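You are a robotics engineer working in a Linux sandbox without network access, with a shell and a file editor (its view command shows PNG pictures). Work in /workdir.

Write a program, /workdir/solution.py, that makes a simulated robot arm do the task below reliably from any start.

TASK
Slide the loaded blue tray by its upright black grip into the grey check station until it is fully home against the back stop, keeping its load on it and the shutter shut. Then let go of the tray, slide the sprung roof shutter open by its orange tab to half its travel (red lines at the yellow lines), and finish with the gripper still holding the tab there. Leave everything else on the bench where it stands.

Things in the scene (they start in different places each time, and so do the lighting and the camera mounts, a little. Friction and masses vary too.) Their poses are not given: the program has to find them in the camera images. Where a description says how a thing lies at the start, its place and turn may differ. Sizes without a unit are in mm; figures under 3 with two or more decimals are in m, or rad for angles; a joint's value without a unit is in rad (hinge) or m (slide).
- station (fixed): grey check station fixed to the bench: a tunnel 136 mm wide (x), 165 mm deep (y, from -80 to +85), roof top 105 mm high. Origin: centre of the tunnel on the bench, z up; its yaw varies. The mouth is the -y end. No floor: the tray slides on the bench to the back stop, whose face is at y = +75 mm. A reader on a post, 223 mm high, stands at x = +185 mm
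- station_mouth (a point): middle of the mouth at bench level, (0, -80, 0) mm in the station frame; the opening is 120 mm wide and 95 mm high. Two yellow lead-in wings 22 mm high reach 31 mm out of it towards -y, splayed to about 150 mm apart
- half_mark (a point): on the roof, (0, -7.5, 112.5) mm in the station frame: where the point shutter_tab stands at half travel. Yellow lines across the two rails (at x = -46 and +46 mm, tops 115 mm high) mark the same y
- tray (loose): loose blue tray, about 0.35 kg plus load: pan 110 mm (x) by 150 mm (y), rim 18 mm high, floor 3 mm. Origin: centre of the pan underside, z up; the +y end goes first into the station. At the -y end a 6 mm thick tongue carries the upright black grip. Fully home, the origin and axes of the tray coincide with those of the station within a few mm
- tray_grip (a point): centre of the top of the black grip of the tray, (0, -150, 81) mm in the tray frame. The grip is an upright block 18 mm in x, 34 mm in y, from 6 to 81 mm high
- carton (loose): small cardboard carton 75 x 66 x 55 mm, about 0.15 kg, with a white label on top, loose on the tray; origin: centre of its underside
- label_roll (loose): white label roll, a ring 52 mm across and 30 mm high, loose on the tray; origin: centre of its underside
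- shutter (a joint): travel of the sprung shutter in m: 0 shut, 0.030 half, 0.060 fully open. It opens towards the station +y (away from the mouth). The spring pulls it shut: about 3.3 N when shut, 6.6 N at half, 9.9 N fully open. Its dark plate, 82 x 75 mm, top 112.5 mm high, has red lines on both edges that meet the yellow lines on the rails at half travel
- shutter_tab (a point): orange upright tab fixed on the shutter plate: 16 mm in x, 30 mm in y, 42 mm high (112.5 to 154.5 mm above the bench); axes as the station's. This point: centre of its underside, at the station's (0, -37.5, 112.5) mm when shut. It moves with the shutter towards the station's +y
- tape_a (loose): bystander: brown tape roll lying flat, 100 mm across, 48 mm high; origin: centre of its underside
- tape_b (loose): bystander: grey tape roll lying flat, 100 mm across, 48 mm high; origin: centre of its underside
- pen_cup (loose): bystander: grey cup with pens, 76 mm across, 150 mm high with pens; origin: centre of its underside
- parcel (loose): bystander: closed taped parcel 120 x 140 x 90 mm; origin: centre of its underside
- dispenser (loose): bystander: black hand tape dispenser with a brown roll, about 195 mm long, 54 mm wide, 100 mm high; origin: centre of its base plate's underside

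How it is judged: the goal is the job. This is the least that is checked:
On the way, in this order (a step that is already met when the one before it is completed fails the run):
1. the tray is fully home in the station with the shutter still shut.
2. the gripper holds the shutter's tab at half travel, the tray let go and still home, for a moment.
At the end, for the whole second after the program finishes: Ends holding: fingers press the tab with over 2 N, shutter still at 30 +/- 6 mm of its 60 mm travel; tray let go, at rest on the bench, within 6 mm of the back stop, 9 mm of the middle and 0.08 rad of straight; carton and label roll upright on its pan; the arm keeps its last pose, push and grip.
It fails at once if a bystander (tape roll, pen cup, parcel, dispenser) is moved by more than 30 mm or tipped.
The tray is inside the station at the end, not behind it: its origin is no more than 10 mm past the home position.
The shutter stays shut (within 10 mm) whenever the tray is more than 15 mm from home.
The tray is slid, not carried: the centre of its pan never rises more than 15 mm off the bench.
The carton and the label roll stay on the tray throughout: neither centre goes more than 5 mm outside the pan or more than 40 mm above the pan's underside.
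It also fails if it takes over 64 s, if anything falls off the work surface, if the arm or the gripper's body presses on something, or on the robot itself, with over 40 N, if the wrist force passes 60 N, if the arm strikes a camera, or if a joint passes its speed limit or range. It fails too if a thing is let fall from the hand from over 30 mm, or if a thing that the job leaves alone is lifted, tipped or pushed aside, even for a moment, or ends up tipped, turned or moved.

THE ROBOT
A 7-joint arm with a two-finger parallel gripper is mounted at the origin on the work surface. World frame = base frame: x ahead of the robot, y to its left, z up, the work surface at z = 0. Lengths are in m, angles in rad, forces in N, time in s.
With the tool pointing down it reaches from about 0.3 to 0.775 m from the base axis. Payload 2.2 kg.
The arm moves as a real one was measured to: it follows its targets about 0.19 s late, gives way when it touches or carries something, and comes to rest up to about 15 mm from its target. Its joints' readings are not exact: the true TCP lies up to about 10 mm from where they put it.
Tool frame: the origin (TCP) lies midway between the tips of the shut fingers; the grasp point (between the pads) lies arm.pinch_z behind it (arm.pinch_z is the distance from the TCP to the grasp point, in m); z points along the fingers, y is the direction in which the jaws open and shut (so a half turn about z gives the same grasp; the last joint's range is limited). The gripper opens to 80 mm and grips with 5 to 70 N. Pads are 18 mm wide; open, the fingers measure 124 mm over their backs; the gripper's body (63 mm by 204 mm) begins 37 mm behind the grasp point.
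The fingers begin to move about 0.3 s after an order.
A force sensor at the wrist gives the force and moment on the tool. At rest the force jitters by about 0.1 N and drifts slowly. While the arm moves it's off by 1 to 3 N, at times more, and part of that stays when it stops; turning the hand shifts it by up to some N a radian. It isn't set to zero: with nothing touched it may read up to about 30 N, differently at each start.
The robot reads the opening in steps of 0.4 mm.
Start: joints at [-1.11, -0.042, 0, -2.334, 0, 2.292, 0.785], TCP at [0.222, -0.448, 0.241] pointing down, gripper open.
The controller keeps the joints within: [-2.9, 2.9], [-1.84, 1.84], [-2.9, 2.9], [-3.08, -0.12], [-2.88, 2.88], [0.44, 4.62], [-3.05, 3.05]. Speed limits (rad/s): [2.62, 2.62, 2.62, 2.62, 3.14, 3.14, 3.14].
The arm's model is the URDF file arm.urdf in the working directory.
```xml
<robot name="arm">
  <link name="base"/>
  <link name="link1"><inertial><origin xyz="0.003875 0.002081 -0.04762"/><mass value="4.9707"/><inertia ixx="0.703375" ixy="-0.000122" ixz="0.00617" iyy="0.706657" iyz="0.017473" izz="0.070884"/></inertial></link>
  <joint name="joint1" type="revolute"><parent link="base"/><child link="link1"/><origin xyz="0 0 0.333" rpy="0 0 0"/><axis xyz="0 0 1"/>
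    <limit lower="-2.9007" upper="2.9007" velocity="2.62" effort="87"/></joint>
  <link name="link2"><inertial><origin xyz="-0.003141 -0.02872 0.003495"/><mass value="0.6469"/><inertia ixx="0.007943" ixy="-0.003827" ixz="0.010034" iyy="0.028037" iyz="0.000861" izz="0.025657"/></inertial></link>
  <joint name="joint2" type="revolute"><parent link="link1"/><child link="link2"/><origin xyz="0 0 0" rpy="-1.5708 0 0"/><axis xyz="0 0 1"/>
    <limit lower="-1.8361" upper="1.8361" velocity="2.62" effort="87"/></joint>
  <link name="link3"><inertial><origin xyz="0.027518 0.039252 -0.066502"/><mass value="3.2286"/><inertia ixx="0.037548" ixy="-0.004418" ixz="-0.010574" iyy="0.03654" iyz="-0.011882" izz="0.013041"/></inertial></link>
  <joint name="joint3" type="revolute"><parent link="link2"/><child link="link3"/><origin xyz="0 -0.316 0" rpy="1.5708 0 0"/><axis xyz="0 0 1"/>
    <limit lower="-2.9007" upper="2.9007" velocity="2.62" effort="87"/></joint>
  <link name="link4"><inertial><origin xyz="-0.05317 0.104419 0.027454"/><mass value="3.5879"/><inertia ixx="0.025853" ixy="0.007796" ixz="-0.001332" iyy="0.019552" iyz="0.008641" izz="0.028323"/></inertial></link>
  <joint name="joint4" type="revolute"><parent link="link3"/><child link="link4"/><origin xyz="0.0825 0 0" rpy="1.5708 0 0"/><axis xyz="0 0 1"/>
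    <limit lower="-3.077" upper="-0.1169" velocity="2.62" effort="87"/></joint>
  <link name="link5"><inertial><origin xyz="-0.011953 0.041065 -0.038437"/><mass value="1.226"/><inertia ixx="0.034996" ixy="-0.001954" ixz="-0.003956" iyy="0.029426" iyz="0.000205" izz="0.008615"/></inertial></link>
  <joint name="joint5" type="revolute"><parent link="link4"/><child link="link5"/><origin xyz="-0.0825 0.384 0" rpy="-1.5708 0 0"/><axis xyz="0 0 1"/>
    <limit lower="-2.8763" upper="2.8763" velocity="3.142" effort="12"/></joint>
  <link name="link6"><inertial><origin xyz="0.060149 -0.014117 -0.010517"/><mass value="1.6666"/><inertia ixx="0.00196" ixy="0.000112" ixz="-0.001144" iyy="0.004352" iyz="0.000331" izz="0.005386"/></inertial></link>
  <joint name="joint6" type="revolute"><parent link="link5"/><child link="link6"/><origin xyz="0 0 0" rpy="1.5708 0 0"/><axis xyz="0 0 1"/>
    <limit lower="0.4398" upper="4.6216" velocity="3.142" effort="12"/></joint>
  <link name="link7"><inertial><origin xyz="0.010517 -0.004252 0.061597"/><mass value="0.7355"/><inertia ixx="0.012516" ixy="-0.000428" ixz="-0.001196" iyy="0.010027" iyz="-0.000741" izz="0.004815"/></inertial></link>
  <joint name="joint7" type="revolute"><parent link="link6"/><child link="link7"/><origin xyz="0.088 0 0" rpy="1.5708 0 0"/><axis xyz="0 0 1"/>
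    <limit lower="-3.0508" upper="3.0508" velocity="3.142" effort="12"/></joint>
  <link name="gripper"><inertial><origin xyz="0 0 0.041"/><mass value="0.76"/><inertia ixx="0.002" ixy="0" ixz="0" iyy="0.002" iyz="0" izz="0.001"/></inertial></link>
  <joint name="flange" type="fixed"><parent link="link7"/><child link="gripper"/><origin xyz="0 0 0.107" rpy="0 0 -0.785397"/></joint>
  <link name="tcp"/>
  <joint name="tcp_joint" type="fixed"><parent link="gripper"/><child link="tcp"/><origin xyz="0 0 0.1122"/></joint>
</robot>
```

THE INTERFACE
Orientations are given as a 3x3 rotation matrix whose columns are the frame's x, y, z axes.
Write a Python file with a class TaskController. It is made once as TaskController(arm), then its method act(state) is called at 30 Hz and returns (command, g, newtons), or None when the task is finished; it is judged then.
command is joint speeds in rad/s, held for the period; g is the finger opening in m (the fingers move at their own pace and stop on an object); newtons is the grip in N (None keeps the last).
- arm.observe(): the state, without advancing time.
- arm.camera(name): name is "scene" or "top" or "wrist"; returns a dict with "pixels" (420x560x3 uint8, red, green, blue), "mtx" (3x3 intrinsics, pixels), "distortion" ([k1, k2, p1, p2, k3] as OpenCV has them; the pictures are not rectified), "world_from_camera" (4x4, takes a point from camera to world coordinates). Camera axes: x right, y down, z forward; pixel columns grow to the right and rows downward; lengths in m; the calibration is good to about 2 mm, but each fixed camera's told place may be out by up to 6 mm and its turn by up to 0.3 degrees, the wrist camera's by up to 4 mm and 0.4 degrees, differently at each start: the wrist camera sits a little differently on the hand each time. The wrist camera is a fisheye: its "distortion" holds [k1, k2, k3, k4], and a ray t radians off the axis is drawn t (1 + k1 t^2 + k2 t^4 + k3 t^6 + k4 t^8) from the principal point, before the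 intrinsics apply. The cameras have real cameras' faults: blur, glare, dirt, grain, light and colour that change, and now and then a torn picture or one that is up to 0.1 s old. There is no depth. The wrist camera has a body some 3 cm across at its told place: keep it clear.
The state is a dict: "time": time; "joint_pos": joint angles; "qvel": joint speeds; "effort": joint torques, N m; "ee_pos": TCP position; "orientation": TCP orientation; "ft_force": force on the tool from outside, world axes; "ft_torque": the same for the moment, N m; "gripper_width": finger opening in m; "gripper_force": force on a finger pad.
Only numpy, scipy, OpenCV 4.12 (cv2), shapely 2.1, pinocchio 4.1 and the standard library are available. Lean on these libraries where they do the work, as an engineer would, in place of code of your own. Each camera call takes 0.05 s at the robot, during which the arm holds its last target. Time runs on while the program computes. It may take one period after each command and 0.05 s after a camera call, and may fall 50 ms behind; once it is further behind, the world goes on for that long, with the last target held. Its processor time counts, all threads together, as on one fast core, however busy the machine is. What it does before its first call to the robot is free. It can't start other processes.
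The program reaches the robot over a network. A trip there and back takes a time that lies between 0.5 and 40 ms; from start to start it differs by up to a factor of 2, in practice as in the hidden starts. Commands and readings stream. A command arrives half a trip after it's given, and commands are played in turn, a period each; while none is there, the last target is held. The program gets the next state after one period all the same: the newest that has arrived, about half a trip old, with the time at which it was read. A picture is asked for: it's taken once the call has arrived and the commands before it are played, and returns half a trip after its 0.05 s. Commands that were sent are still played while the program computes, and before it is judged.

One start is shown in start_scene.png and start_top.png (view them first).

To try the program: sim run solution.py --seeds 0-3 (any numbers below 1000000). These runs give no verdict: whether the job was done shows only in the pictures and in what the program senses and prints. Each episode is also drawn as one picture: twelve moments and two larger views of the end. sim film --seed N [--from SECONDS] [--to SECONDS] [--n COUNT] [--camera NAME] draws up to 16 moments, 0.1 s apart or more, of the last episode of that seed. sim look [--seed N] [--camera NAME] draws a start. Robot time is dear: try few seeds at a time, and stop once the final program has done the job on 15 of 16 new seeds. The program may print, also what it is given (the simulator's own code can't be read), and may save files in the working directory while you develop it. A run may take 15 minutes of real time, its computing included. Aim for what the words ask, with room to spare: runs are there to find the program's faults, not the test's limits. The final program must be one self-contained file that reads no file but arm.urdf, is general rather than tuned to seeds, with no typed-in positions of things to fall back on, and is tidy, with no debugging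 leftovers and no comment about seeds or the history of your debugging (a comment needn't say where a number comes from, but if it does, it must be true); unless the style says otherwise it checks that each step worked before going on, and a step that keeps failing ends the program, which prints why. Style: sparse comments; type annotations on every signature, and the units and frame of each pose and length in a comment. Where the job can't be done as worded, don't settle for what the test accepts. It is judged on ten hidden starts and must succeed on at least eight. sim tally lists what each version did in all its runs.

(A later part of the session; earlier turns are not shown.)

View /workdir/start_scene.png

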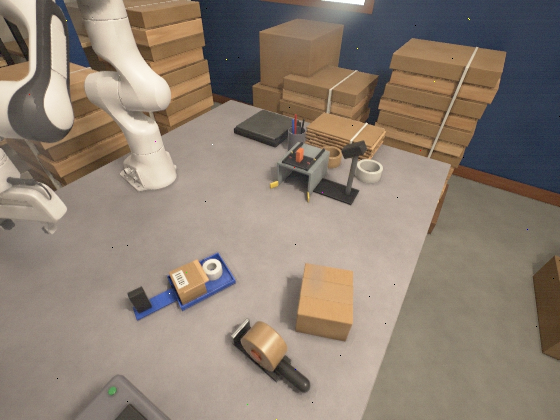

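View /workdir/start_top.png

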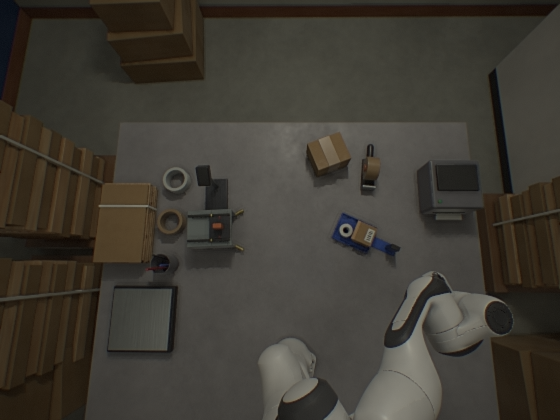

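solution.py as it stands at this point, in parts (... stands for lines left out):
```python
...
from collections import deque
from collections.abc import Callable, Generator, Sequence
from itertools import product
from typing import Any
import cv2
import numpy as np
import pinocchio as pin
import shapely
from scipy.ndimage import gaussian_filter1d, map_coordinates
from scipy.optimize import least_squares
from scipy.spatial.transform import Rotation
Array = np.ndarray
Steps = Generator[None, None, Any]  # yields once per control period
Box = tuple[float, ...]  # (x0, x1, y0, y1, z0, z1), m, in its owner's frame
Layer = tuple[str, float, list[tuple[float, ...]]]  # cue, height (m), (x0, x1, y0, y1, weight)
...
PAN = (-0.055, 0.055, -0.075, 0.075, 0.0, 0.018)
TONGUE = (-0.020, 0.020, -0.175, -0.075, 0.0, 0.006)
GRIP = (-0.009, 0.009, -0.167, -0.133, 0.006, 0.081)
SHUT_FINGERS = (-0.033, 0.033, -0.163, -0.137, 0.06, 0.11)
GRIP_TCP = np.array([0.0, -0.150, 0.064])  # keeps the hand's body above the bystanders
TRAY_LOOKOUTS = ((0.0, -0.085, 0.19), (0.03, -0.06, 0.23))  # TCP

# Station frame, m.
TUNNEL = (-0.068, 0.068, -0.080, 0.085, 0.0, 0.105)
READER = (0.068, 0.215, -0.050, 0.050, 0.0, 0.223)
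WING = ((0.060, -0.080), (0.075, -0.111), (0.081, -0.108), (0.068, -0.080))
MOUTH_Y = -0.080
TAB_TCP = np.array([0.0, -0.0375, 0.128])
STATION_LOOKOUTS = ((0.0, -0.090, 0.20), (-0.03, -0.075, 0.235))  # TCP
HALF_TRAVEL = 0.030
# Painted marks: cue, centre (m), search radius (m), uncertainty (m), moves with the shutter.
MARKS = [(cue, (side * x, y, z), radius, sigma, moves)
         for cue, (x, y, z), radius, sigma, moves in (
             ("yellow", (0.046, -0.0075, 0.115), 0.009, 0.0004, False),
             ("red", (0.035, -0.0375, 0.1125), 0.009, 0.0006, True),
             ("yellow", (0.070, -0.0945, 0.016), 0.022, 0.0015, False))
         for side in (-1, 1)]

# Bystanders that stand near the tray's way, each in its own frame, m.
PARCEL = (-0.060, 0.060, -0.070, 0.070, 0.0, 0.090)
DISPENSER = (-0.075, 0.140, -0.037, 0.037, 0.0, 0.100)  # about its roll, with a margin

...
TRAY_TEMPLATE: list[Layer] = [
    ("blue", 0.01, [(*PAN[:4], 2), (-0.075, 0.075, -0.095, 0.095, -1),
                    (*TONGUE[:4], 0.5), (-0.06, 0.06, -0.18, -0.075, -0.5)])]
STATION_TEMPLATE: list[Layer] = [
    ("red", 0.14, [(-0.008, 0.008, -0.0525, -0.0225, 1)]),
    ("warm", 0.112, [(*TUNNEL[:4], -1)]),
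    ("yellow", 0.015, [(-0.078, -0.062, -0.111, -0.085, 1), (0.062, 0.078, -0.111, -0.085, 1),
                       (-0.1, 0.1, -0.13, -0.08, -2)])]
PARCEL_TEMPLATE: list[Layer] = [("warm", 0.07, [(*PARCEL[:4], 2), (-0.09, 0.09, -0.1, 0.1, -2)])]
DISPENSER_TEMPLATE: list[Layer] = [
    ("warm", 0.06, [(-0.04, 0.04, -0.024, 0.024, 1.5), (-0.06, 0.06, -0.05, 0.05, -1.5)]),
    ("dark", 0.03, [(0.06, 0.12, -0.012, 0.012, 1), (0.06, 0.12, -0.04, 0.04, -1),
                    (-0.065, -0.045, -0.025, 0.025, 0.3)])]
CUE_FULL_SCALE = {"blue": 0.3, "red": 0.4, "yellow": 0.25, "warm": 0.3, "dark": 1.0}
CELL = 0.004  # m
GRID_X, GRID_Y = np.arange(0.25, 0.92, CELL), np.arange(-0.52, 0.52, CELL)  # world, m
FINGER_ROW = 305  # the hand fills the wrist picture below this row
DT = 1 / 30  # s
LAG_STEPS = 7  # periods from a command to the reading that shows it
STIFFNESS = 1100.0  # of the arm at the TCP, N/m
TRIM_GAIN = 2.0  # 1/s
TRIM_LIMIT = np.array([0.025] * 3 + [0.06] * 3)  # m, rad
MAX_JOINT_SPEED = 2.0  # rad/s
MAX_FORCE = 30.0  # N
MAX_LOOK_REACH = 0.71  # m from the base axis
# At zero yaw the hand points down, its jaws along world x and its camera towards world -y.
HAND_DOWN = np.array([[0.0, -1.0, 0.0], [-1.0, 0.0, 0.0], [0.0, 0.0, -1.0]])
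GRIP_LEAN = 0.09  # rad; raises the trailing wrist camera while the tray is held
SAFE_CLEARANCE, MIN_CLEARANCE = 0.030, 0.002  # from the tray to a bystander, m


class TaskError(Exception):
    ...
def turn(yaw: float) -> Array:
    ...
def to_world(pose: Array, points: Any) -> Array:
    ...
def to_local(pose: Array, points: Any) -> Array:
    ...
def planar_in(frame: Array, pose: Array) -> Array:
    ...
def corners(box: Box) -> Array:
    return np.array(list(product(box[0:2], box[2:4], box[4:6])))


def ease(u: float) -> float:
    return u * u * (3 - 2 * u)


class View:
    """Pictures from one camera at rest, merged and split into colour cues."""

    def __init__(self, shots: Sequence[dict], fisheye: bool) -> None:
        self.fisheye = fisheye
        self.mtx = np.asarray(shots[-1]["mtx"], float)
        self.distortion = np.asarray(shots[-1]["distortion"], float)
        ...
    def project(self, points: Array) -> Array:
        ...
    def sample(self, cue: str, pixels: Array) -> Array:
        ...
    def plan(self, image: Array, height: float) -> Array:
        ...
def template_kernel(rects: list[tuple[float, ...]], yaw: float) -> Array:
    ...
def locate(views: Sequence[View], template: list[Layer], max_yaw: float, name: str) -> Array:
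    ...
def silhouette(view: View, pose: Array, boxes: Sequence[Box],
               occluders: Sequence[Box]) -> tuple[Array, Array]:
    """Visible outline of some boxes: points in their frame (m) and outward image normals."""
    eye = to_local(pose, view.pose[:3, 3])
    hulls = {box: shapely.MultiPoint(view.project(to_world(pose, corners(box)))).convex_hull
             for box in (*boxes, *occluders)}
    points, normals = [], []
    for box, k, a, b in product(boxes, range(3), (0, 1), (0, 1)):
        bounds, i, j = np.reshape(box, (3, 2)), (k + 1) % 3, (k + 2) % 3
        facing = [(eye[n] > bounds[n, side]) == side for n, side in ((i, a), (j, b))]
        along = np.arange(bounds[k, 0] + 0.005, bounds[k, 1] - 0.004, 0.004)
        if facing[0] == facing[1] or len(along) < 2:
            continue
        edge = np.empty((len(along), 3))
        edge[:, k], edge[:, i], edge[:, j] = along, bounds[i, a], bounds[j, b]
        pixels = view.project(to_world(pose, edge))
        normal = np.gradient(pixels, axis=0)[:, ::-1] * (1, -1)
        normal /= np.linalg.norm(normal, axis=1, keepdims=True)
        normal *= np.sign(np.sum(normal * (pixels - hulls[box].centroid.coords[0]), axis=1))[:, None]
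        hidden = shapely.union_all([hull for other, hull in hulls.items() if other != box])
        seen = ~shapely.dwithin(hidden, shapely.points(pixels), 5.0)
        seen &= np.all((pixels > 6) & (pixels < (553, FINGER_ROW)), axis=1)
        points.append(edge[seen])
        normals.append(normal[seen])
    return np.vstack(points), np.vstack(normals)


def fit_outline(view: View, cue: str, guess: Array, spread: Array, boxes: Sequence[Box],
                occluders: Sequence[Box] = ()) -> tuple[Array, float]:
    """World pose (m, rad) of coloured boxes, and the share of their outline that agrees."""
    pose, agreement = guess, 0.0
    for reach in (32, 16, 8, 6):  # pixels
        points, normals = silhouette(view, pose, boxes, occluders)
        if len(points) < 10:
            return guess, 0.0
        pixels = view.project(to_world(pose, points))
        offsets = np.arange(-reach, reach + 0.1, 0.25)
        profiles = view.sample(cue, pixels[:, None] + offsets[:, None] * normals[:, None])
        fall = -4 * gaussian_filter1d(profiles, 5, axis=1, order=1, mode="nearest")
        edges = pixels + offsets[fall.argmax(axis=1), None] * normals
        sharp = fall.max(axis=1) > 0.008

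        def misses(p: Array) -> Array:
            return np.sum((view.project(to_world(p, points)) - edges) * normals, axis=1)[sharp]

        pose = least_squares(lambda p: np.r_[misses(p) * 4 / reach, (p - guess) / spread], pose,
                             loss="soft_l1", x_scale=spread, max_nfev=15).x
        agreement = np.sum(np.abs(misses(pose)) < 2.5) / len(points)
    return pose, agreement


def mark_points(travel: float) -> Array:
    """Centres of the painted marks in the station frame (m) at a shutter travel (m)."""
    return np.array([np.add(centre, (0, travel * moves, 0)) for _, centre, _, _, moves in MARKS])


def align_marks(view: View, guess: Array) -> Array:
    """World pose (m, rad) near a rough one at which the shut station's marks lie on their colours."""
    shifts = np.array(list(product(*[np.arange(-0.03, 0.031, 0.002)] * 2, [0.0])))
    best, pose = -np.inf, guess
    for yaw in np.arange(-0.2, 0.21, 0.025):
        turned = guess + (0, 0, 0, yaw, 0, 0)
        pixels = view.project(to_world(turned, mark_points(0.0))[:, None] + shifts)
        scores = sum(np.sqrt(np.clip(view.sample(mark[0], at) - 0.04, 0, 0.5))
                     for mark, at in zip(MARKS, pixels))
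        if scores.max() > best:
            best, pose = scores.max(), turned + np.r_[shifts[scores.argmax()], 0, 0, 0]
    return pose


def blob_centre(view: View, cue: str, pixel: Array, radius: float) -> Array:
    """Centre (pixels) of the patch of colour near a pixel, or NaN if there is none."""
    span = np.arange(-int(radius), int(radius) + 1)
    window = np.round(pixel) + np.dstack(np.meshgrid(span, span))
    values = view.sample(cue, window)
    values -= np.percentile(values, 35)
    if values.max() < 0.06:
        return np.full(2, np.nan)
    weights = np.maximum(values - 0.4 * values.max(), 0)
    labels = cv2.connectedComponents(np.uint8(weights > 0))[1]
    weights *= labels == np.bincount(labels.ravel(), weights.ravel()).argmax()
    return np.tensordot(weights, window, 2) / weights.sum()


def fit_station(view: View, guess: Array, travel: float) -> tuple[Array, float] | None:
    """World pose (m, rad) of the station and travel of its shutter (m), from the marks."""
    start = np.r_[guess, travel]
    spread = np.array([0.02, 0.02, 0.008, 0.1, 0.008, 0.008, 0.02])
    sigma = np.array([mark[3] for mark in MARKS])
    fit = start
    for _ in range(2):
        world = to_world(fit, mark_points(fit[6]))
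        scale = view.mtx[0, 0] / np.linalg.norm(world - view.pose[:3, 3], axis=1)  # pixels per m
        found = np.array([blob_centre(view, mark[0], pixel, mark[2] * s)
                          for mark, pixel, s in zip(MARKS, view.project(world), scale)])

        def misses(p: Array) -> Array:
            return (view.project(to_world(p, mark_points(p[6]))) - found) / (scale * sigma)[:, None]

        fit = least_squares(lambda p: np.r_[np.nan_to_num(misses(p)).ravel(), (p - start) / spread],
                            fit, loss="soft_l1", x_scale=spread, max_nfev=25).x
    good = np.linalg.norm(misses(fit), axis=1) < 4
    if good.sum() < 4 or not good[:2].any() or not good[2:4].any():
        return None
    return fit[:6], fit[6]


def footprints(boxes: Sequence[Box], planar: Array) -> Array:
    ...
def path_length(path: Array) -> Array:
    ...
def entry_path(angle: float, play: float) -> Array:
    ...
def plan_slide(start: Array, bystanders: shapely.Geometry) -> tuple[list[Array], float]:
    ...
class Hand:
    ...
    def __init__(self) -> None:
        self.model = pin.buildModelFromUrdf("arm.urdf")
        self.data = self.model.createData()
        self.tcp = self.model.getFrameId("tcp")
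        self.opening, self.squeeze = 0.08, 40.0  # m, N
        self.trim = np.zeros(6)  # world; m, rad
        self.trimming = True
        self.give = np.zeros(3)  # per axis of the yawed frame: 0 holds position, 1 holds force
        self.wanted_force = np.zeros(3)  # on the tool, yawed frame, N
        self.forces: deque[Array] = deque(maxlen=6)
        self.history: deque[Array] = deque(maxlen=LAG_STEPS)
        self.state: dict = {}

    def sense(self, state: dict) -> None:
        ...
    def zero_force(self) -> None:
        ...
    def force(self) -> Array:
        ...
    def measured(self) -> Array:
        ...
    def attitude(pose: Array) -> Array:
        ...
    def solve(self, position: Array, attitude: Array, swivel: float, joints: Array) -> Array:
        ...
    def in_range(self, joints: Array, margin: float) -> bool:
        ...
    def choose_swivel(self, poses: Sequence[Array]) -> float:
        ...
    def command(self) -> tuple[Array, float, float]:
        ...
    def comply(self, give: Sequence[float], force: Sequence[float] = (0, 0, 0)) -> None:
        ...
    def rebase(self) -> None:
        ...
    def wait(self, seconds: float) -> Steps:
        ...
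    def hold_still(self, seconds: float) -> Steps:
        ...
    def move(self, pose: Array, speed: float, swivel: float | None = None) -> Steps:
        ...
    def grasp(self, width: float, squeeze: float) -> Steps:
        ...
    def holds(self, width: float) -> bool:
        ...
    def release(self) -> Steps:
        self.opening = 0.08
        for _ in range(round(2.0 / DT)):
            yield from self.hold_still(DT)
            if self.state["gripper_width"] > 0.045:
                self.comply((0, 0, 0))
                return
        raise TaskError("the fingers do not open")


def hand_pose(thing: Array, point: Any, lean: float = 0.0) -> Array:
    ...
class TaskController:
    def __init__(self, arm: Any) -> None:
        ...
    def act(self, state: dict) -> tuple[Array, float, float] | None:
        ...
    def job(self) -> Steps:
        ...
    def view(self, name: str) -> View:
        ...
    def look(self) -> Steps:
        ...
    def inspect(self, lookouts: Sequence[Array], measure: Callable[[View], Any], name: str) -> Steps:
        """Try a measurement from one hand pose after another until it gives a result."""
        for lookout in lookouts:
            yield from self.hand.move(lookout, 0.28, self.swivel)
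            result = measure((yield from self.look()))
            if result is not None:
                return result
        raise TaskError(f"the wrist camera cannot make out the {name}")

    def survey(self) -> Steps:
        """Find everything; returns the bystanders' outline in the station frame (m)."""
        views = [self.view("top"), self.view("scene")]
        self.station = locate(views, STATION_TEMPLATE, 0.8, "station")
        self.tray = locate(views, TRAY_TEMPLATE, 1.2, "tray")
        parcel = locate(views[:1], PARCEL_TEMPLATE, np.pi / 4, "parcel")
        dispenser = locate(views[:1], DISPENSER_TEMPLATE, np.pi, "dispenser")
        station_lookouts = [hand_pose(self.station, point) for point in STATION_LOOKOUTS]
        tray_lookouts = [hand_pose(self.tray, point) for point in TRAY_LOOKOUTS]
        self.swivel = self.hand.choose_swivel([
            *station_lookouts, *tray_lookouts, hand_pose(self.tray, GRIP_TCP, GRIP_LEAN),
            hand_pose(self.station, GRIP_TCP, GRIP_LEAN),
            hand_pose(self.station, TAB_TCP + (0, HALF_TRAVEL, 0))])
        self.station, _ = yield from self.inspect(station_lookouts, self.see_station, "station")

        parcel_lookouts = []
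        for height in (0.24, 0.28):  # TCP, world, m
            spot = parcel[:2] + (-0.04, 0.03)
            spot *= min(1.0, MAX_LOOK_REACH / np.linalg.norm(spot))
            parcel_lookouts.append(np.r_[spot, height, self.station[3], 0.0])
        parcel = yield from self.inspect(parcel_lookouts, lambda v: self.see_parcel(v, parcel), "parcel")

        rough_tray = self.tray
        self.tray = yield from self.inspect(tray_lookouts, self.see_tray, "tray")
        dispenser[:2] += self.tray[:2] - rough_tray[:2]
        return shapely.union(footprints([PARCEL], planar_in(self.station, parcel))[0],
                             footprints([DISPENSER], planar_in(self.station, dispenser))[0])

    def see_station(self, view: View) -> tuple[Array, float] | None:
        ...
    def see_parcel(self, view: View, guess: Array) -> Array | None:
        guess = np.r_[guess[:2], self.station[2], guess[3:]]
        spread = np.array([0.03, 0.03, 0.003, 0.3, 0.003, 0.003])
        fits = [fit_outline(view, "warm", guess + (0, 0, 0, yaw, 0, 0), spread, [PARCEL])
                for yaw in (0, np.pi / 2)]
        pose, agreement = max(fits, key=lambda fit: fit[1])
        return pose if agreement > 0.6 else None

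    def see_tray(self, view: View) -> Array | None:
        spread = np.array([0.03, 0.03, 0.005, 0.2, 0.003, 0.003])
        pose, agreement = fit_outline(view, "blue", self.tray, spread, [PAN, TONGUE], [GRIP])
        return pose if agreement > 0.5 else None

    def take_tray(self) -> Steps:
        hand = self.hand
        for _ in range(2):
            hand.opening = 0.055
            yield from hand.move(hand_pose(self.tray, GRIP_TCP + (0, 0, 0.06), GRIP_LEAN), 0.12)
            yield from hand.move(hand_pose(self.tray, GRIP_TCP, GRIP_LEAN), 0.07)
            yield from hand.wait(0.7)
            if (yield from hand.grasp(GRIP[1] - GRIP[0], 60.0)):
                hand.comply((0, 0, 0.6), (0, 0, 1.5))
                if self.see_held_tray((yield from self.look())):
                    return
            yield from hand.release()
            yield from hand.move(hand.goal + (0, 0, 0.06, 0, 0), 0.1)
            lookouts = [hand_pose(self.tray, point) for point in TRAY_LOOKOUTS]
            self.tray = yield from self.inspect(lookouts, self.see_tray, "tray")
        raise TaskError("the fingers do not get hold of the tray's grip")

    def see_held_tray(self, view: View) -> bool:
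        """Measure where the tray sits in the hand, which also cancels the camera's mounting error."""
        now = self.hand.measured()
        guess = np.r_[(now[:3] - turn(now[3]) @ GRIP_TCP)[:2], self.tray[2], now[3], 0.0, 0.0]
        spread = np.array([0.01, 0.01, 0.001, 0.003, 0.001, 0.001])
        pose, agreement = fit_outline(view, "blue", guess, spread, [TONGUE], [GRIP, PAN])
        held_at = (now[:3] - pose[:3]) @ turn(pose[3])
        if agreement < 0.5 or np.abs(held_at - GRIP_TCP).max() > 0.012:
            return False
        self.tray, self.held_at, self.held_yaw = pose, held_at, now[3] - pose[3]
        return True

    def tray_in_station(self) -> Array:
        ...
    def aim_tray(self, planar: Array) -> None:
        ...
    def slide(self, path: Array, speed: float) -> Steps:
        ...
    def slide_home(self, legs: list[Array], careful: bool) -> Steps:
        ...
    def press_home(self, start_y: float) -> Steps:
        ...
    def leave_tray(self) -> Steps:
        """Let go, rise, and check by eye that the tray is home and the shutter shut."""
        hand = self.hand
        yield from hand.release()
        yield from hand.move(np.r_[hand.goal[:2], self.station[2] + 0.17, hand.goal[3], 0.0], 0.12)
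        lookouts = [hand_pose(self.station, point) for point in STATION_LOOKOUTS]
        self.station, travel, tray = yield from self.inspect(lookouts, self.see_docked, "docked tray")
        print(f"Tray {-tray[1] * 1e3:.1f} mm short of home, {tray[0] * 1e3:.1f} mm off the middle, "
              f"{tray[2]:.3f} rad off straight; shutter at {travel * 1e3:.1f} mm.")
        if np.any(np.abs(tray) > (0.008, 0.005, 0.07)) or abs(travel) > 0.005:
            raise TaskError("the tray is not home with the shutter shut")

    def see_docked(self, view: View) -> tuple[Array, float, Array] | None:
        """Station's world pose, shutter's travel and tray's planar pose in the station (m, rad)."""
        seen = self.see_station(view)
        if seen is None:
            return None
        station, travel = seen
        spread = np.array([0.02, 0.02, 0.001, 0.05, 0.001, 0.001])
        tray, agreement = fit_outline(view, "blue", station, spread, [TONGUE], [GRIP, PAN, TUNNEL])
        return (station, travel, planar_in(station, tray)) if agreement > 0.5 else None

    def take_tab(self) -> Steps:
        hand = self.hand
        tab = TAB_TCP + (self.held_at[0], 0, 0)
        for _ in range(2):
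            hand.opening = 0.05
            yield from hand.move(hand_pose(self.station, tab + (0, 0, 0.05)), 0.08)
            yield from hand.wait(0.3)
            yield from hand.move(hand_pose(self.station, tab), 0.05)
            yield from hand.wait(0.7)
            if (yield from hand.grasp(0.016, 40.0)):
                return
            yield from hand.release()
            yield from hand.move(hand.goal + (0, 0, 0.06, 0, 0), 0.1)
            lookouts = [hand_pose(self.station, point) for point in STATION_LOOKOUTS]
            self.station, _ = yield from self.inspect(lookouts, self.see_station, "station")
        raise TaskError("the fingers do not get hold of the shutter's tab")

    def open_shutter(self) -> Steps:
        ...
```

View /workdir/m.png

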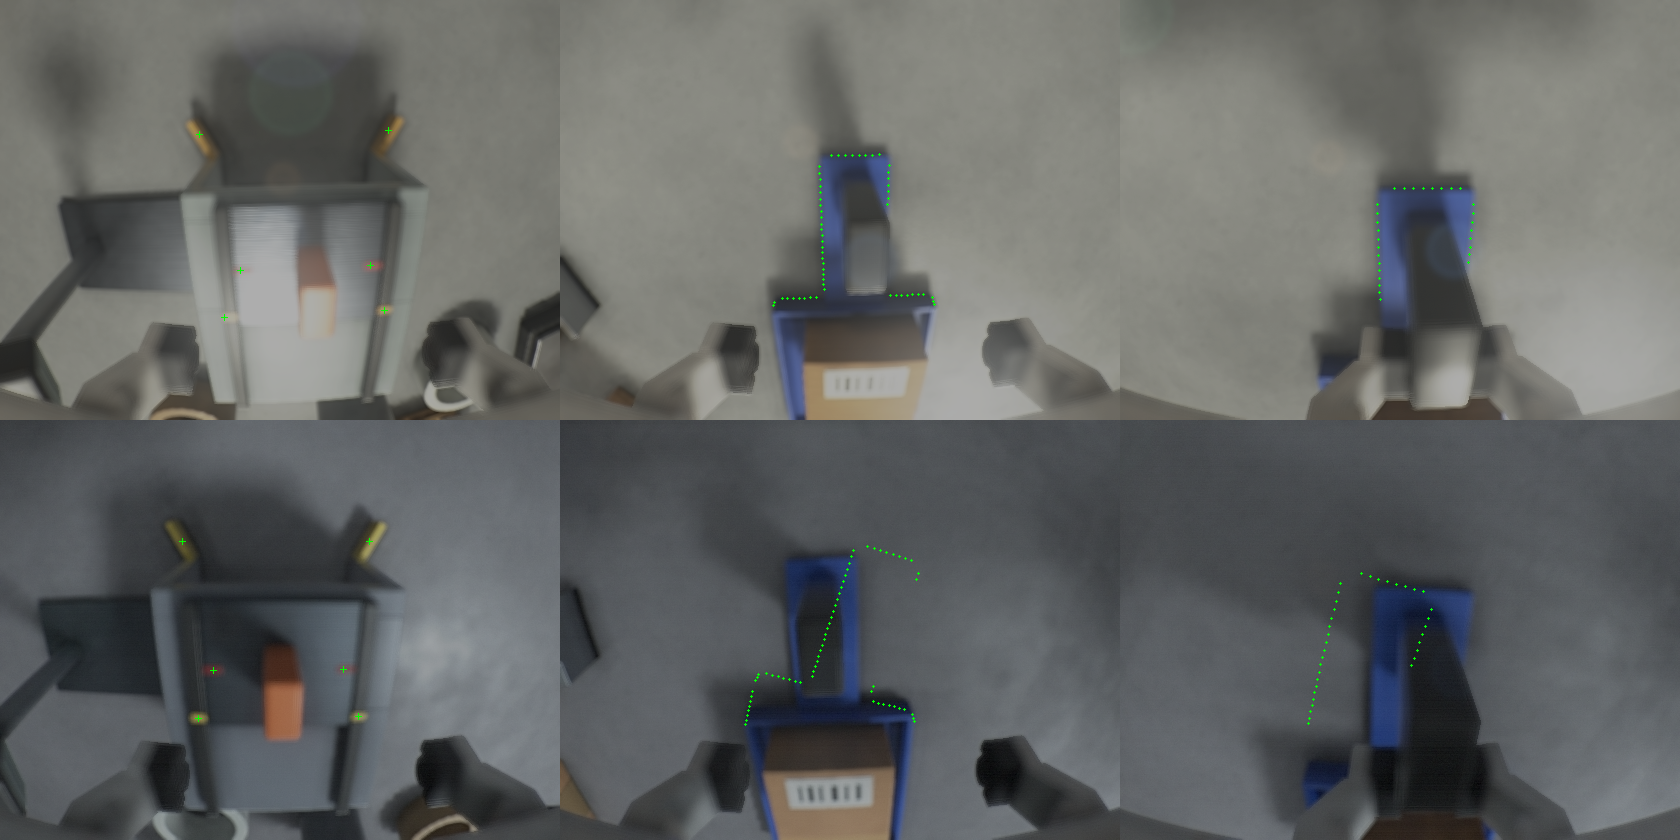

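```bash
cd /workdir; python3 - <<'E'
s=open('solution.py').read()
def rep(a,b,n=1):
    global s
    assert s.count(a)==n,(a,s.count(a)); s=s.replace(a,b)
rep('''STATION_LOOKOUTS = ((0.0, -0.090, 0.20), (-0.03, -0.075, 0.235))  # TCP
''','''STATION_LOOKOUTS = ((0.0, -0.060, 0.21), (-0.02, -0.090, 0.25))  # TCP
DOCK_LOOKOUTS = ((0.0, -0.090, 0.20), (-0.025, -0.100, 0.24))  # TCP; these show the tongue too
''')
rep('(0.035, -0.0375, 0.1125)','(0.034, -0.0375, 0.1125)')
rep('(0.070, -0.0945, 0.016)','(0.072, -0.0945, 0.016)')
rep('''class View:''','''def soften(misses: Array) -> Array:
    """Residuals, in standard deviations, with outliers toned down."""
    return misses / (1 + (misses / 2) ** 2) ** 0.4


class View:''')
a=s.index('def fit_outline'); b=s.index('def mark_points')
s=s[:a]+'''def align_outline(view: View, cue: str, guess: Array, spread: Array, boxes: Sequence[Box],
                  occluders: Sequence[Box]) -> Array:
    """World pose (m, rad) within `spread` of a guess with most colour just inside the outline."""
    shifts = np.array(list(product(*[np.arange(-spread[0], spread[0] + 1e-6, 0.004)] * 2, [0.0])))
    best, pose = -np.inf, guess
    for yaw in np.arange(-(spread[3] // 0.05), spread[3] // 0.05 + 1) * 0.05:
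        turned = guess + (0, 0, 0, yaw, 0, 0)
        points, normals = silhouette(view, turned, boxes, occluders)
        if len(points) < 10:
            continue
        pixels = view.project(to_world(turned, points[::3]) + shifts[:, None])
        inside, outside = (view.sample(cue, pixels + side * normals[::3]) for side in (-6, 6))
        scores = np.clip(inside - outside, 0, 0.3).mean(axis=1)
        if scores.max() > best:
            best, pose = scores.max(), turned + np.r_[shifts[scores.argmax()], 0, 0, 0]
    return pose


def fit_outline(view: View, cue: str, guess: Array, spread: Array, boxes: Sequence[Box],
                occluders: Sequence[Box] = ()) -> tuple[Array, float]:
    """World pose (m, rad) of coloured boxes, and the share of their outline that agrees.

    `spread` is how far each part of the guess may be out. The share is the lesser of those
    for the edges along and across the picture.
    """
    pose, agreement = align_outline(view, cue, guess, spread, boxes, occluders), 0.0
    for reach in (12, 8, 6):  # pixels
        points, normals = silhouette(view, pose, boxes, occluders)
        across = np.abs(normals[:, 1]) > np.abs(normals[:, 0])
        if min(across.sum(), (~across).sum()) < 3:
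            return guess, 0.0
        pixels = view.project(to_world(pose, points))
        offsets = np.arange(-reach, reach + 0.1, 0.25)
        profiles = view.sample(cue, pixels[:, None] + offsets[:, None] * normals[:, None])
        fall = -4 * gaussian_filter1d(profiles, 5, axis=1, order=1, mode="nearest")
        edges = pixels + offsets[fall.argmax(axis=1), None] * normals
        sharp = fall.max(axis=1) > 0.008

        def misses(p: Array) -> Array:
            return np.sum((view.project(to_world(p, points)) - edges) * normals, axis=1) * sharp

        pose = least_squares(lambda p: np.r_[soften(misses(p) * 4 / reach), (p - guess) / spread],
                             pose, x_scale=spread, max_nfev=15).x
        agrees = sharp & (np.abs(misses(pose)) < 2.5)
        agreement = min(agrees[across].mean(), agrees[~across].mean())
    return pose, agreement


'''+s[b:]
rep('''    points, normals = [], []
''','''    points, normals = [np.empty((0, 3))], [np.empty((0, 2))]
''')
rep('np.arange(-0.03, 0.031, 0.002)','np.arange(-0.036, 0.037, 0.002)')
rep('''    if values.max() < 0.06:''','''    if values.max() < 0.06 or not np.all((pixel > radius / 2) & (pixel < (560, 420))):''')
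rep('''        fit = least_squares(lambda p: np.r_[np.nan_to_num(misses(p)).ravel(), (p - start) / spread],
                            fit, loss="soft_l1", x_scale=spread, max_nfev=25).x''','''        fit = least_squares(
            lambda p: np.r_[soften(np.nan_to_num(misses(p))).ravel(), (p - start) / spread],
            fit, x_scale=spread, max_nfev=25).x''')
rep('np.array([0.03, 0.03, 0.003, 0.3, 0.003, 0.003])','np.array([0.04, 0.04, 0.003, 0.16, 0.003, 0.003])')
rep('np.array([0.03, 0.03, 0.005, 0.2, 0.003, 0.003])','np.array([0.036, 0.036, 0.005, 0.11, 0.003, 0.003])')
rep('np.array([0.01, 0.01, 0.001, 0.003, 0.001, 0.001])','np.array([0.012, 0.012, 0.001, 0.003, 0.001, 0.001])')
rep('np.array([0.02, 0.02, 0.001, 0.05, 0.001, 0.001])','np.array([0.02, 0.02, 0.001, 0.04, 0.001, 0.001])')
rep('hand.opening = 0.055','hand.opening = NARROW_OPENING')
rep('hand.opening = 0.05\n','hand.opening = NARROW_OPENING\n')
rep('''        self.opening = 0.08
        for''','''        self.opening = NARROW_OPENING
        for''')
rep('self.state["gripper_width"] > 0.045','self.state["gripper_width"] > NARROW_OPENING - 0.004')
rep('self.opening, self.squeeze = 0.08, 40.0','self.opening, self.squeeze = WIDE_OPENING, 40.0')
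rep('''MAX_LOOK_REACH =''','''NARROW_OPENING, WIDE_OPENING = 0.046, 0.080  # m; for taking hold, and for a clear view
MAX_LOOK_REACH =''')
rep('''        for lookout in lookouts:
''','''        self.hand.opening = WIDE_OPENING
        for lookout in lookouts:
''')
rep('''for point in STATION_LOOKOUTS]
        self.station, travel, tray''','''for point in DOCK_LOOKOUTS]
        self.station, travel, tray''')
open('solution.py','w').write(s)
E
sed -i 's/np.array(\[0.03, 0.03, 0.005, 0.2, 0.003, 0.003\])/np.array([0.036, 0.036, 0.005, 0.11, 0.003, 0.003])/' t3.py; OMP_NUM_THREADS=1 python3 t3.py
cat > t4.py <<'E'
import pickle,glob,time,cv2,numpy as np,sys
import solution as S
from solution import *
S.MIN_CLEARANCE=-1
np.set_printoptions(precision=3,suppress=True,linewidth=150)
d=pickle.load(open(sorted(glob.glob('data/s_*'))[0],'rb')); cam=d['top']; out=[]
for k,f in enumerate(open(sys.argv[1]).read().split()):
    im=cv2.imread(f); cam['pixels']=im[...,::-1].copy(); vs=[View([cam],False)]
    try:
        st=locate(vs,STATION_TEMPLATE,.8,'s');tr=locate(vs,TRAY_TEMPLATE,1.2,'t');pa=locate(vs[:1],PARCEL_TEMPLATE,np.pi/4,'p');di=locate(vs[:1],DISPENSER_TEMPLATE,np.pi,'d')
        ob=shapely.union(footprints([PARCEL], planar_in(st, pa))[0],footprints([DISPENSER], planar_in(st, di))[0])
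        t=time.process_time(); legs,cl=plan_slide(planar_in(st,tr),ob); print(k+20,len(legs),legs[-1][0,2].round(2),round(cl*1e3),round(time.process_time()-t,2),round(TaskController(None).hand.choose_swivel([hand_pose(st,TAB_TCP+(0,.03,0)),hand_pose(st,STATION_LOOKOUTS[0])]),1))
    except TaskError as e: print(k+20,e); legs=[]
    im=np.clip(im*(120/np.median(im[150:300,200:400])),0,255).astype(np.uint8)[110:300,140:440]; im=cv2.resize(im,None,fx=1.3,fy=1.3,interpolation=cv2.INTER_CUBIC)
    def poly(g,c):
        for p in shapely.get_parts(g):
            P=shapely.get_coordinates(p.exterior); cv2.polylines(im,[((vs[0].project(to_world(st,np.c_[P,np.zeros(len(P))]))-(140,110)+.5)*1.3*8).astype(np.int32)],True,c,1,cv2.LINE_AA,3)
    poly(ob,(0,0,255)); poly(footprints([TUNNEL,READER],np.zeros(3))[0],(255,255,0))
    for l in legs: poly(footprints([PAN,TONGUE],l[0])[0],(0,255,0))
    out.append(im)
cv2.imwrite('m.png',np.vstack([np.hstack(out[i:i+5]) for i in range(0,len(out),5)]))
E
OMP_NUM_THREADS=1 python3 t4.py looks.txt | paste - - - -
```

View /workdir/m.png

```text
[ 0.498  0.26   0.    -0.2    0.     0.   ]
[ 0.474 -0.148  0.    -0.5    0.     0.   ]
[ 0.746  -0.144   0.      0.2146  0.      0.    ]
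[ 0.71   -0.328   0.     -0.0416  0.      0.    ]
0.639977322
st_hi (array([ 0.5026,  0.2536,  0.0098, -0.238 ,  0.    , -0.0074]), np.float64(0.0006990431577724289)) 0.067437741
[-0.3 -0.   2.4  0.1  2.4  0.1 -0.  -0.1  2.1 -3.2 -1.2 -3.7]
st_mid (array([ 0.5011,  0.2549,  0.0059, -0.2339, -0.0011, -0.0057]), np.float64(-2.3158132885991135e-05)) 0.07813452099999996
[-0.2  0.   0.3  0.   2.4  0.1 -2.2 -0.   0.5 -0.7 -1.1 -1.1]
st_mouth None 0.06060579700000002
tray_hi (array([ 0.4721, -0.156 ,  0.0082, -0.4929,  0.    , -0.0007]), np.float64(1.0)) 0.060694146999999976
tray_mid (array([ 0.472 , -0.1543,  0.0087, -0.4908,  0.0001, -0.0006]), np.float64(0.9807692307692307)) 0.06358966899999996
tray_lo (array([ 0.4704, -0.1545,  0.0044, -0.4913, -0.0006, -0.0005]), np.float64(1.0)) 0.04825493700000005
grip True [-0.0009 -0.1418  0.0558] 0.0006956599003119512
side True [-0.001  -0.1416  0.0548] 0.00042618788639603444
[0.598 0.28  0.    0.3   0.    0.   ]
[ 0.478 -0.116  0.    -0.2    0.     0.   ]
[ 0.818  -0.132   0.     -0.1854  0.      0.    ]
[ 0.694  -0.292   0.     -0.0416  0.      0.    ]
0.6322963059999998
st_hi None 0.061500387000000156
st_mid (array([ 0.617 ,  0.2685,  0.0077,  0.2885, -0.0023, -0.003 ]), np.float64(-8.922413159032194e-05)) 0.06552383000000006
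[-0.   0.1  0.2 -0.   3.3  0.1 -1.5 -0.1 -0.6 -0.2 -0.7 -0.8]
st_mouth (array([ 0.6162,  0.2685,  0.0072,  0.2921, -0.0011, -0.0016]), np.float64(-0.00019797763919465527)) 0.06345155200000008
[-0.   0.   0.2 -0.   3.4  0.1 -1.5 -0.1 -0.8  0.  -0.1 -0.8]
tray_hi (array([ 0.4916, -0.1323,  0.0085, -0.1564, -0.0004,  0.    ]), np.float64(1.0)) 0.07239699500000008
tray_mid (array([ 0.4905, -0.1307,  0.008 , -0.1555, -0.0005, -0.0006]), np.float64(1.0)) 0.07176490599999985
tray_lo (array([ 0.4867, -0.1314,  0.0055, -0.148 , -0.0006, -0.0009]), np.float64(0.9714285714285714)) 0.057644483999999885
grip False [ 0.    -0.15   0.064] 0.0
side False [ 0.    -0.15   0.064] 0.0
20 2 0.0 70 0.05 -0.5	21 2 0.0 113 0.05 -1.1	22 2 0.0 37 0.05 -0.5	23 2 0.0 130 0.05 -0.5
24 2 0.0 64 0.05 -0.5	25 2 0.0 48 0.05 -0.5	26 2 -0.1 33 0.05 -0.5	27 2 0.0 49 0.05 -0.5
28 2 0.0 94 0.05 -0.5	29 2 0.0 45 0.05 -0.5	30 2 0.0 144 0.05 -0.5	31 2 0.0 21 0.05 -0.5
32 2 0.0 88 0.05 -0.5	33 2 0.0 111 0.05 -0.5	34 [0.384 0.22  0.21 ] is out of reach	35 2 0.0 33 0.05 -0.5
36 2 0.0 0 0.05 -0.5	37 2 -0.3 13 0.04 -0.5	38 2 0.0 0 0.05 -0.5	39 2 0.0 208 0.04 -0.5
40 2 0.0 99 0.04 -0.5	41 2 -0.2 43 0.04 -0.5	42 2 -0.2 39 0.05 -0.5	43 2 -0.4 13 0.05 -0.5
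44 2 -0.05 34 0.04 -0.5	45 2 -0.05 36 0.04 -0.5	46 2 0.0 59 0.04 -0.5	47 2 0.0 62 0.05 -0.5
48 2 0.0 143 0.05 -0.5	49 2 0.0 62 0.05 -0.5	50 2 0.0 32 0.04 -0.5	51 3 -0.1 32 0.04 -0.5
52 2 0.0 185 0.04 -0.5	53 2 -0.3 29 0.04 -0.5	54 2 0.0 33 0.05 -0.5	55 2 0.0 47 0.05 -0.7
56 2 0.0 72 0.04 -0.5	57 2 0.0 53 0.05 -0.5	58 2 0.0 126 0.04 -0.6	59 2 0.0 37 0.05 -0.5
```

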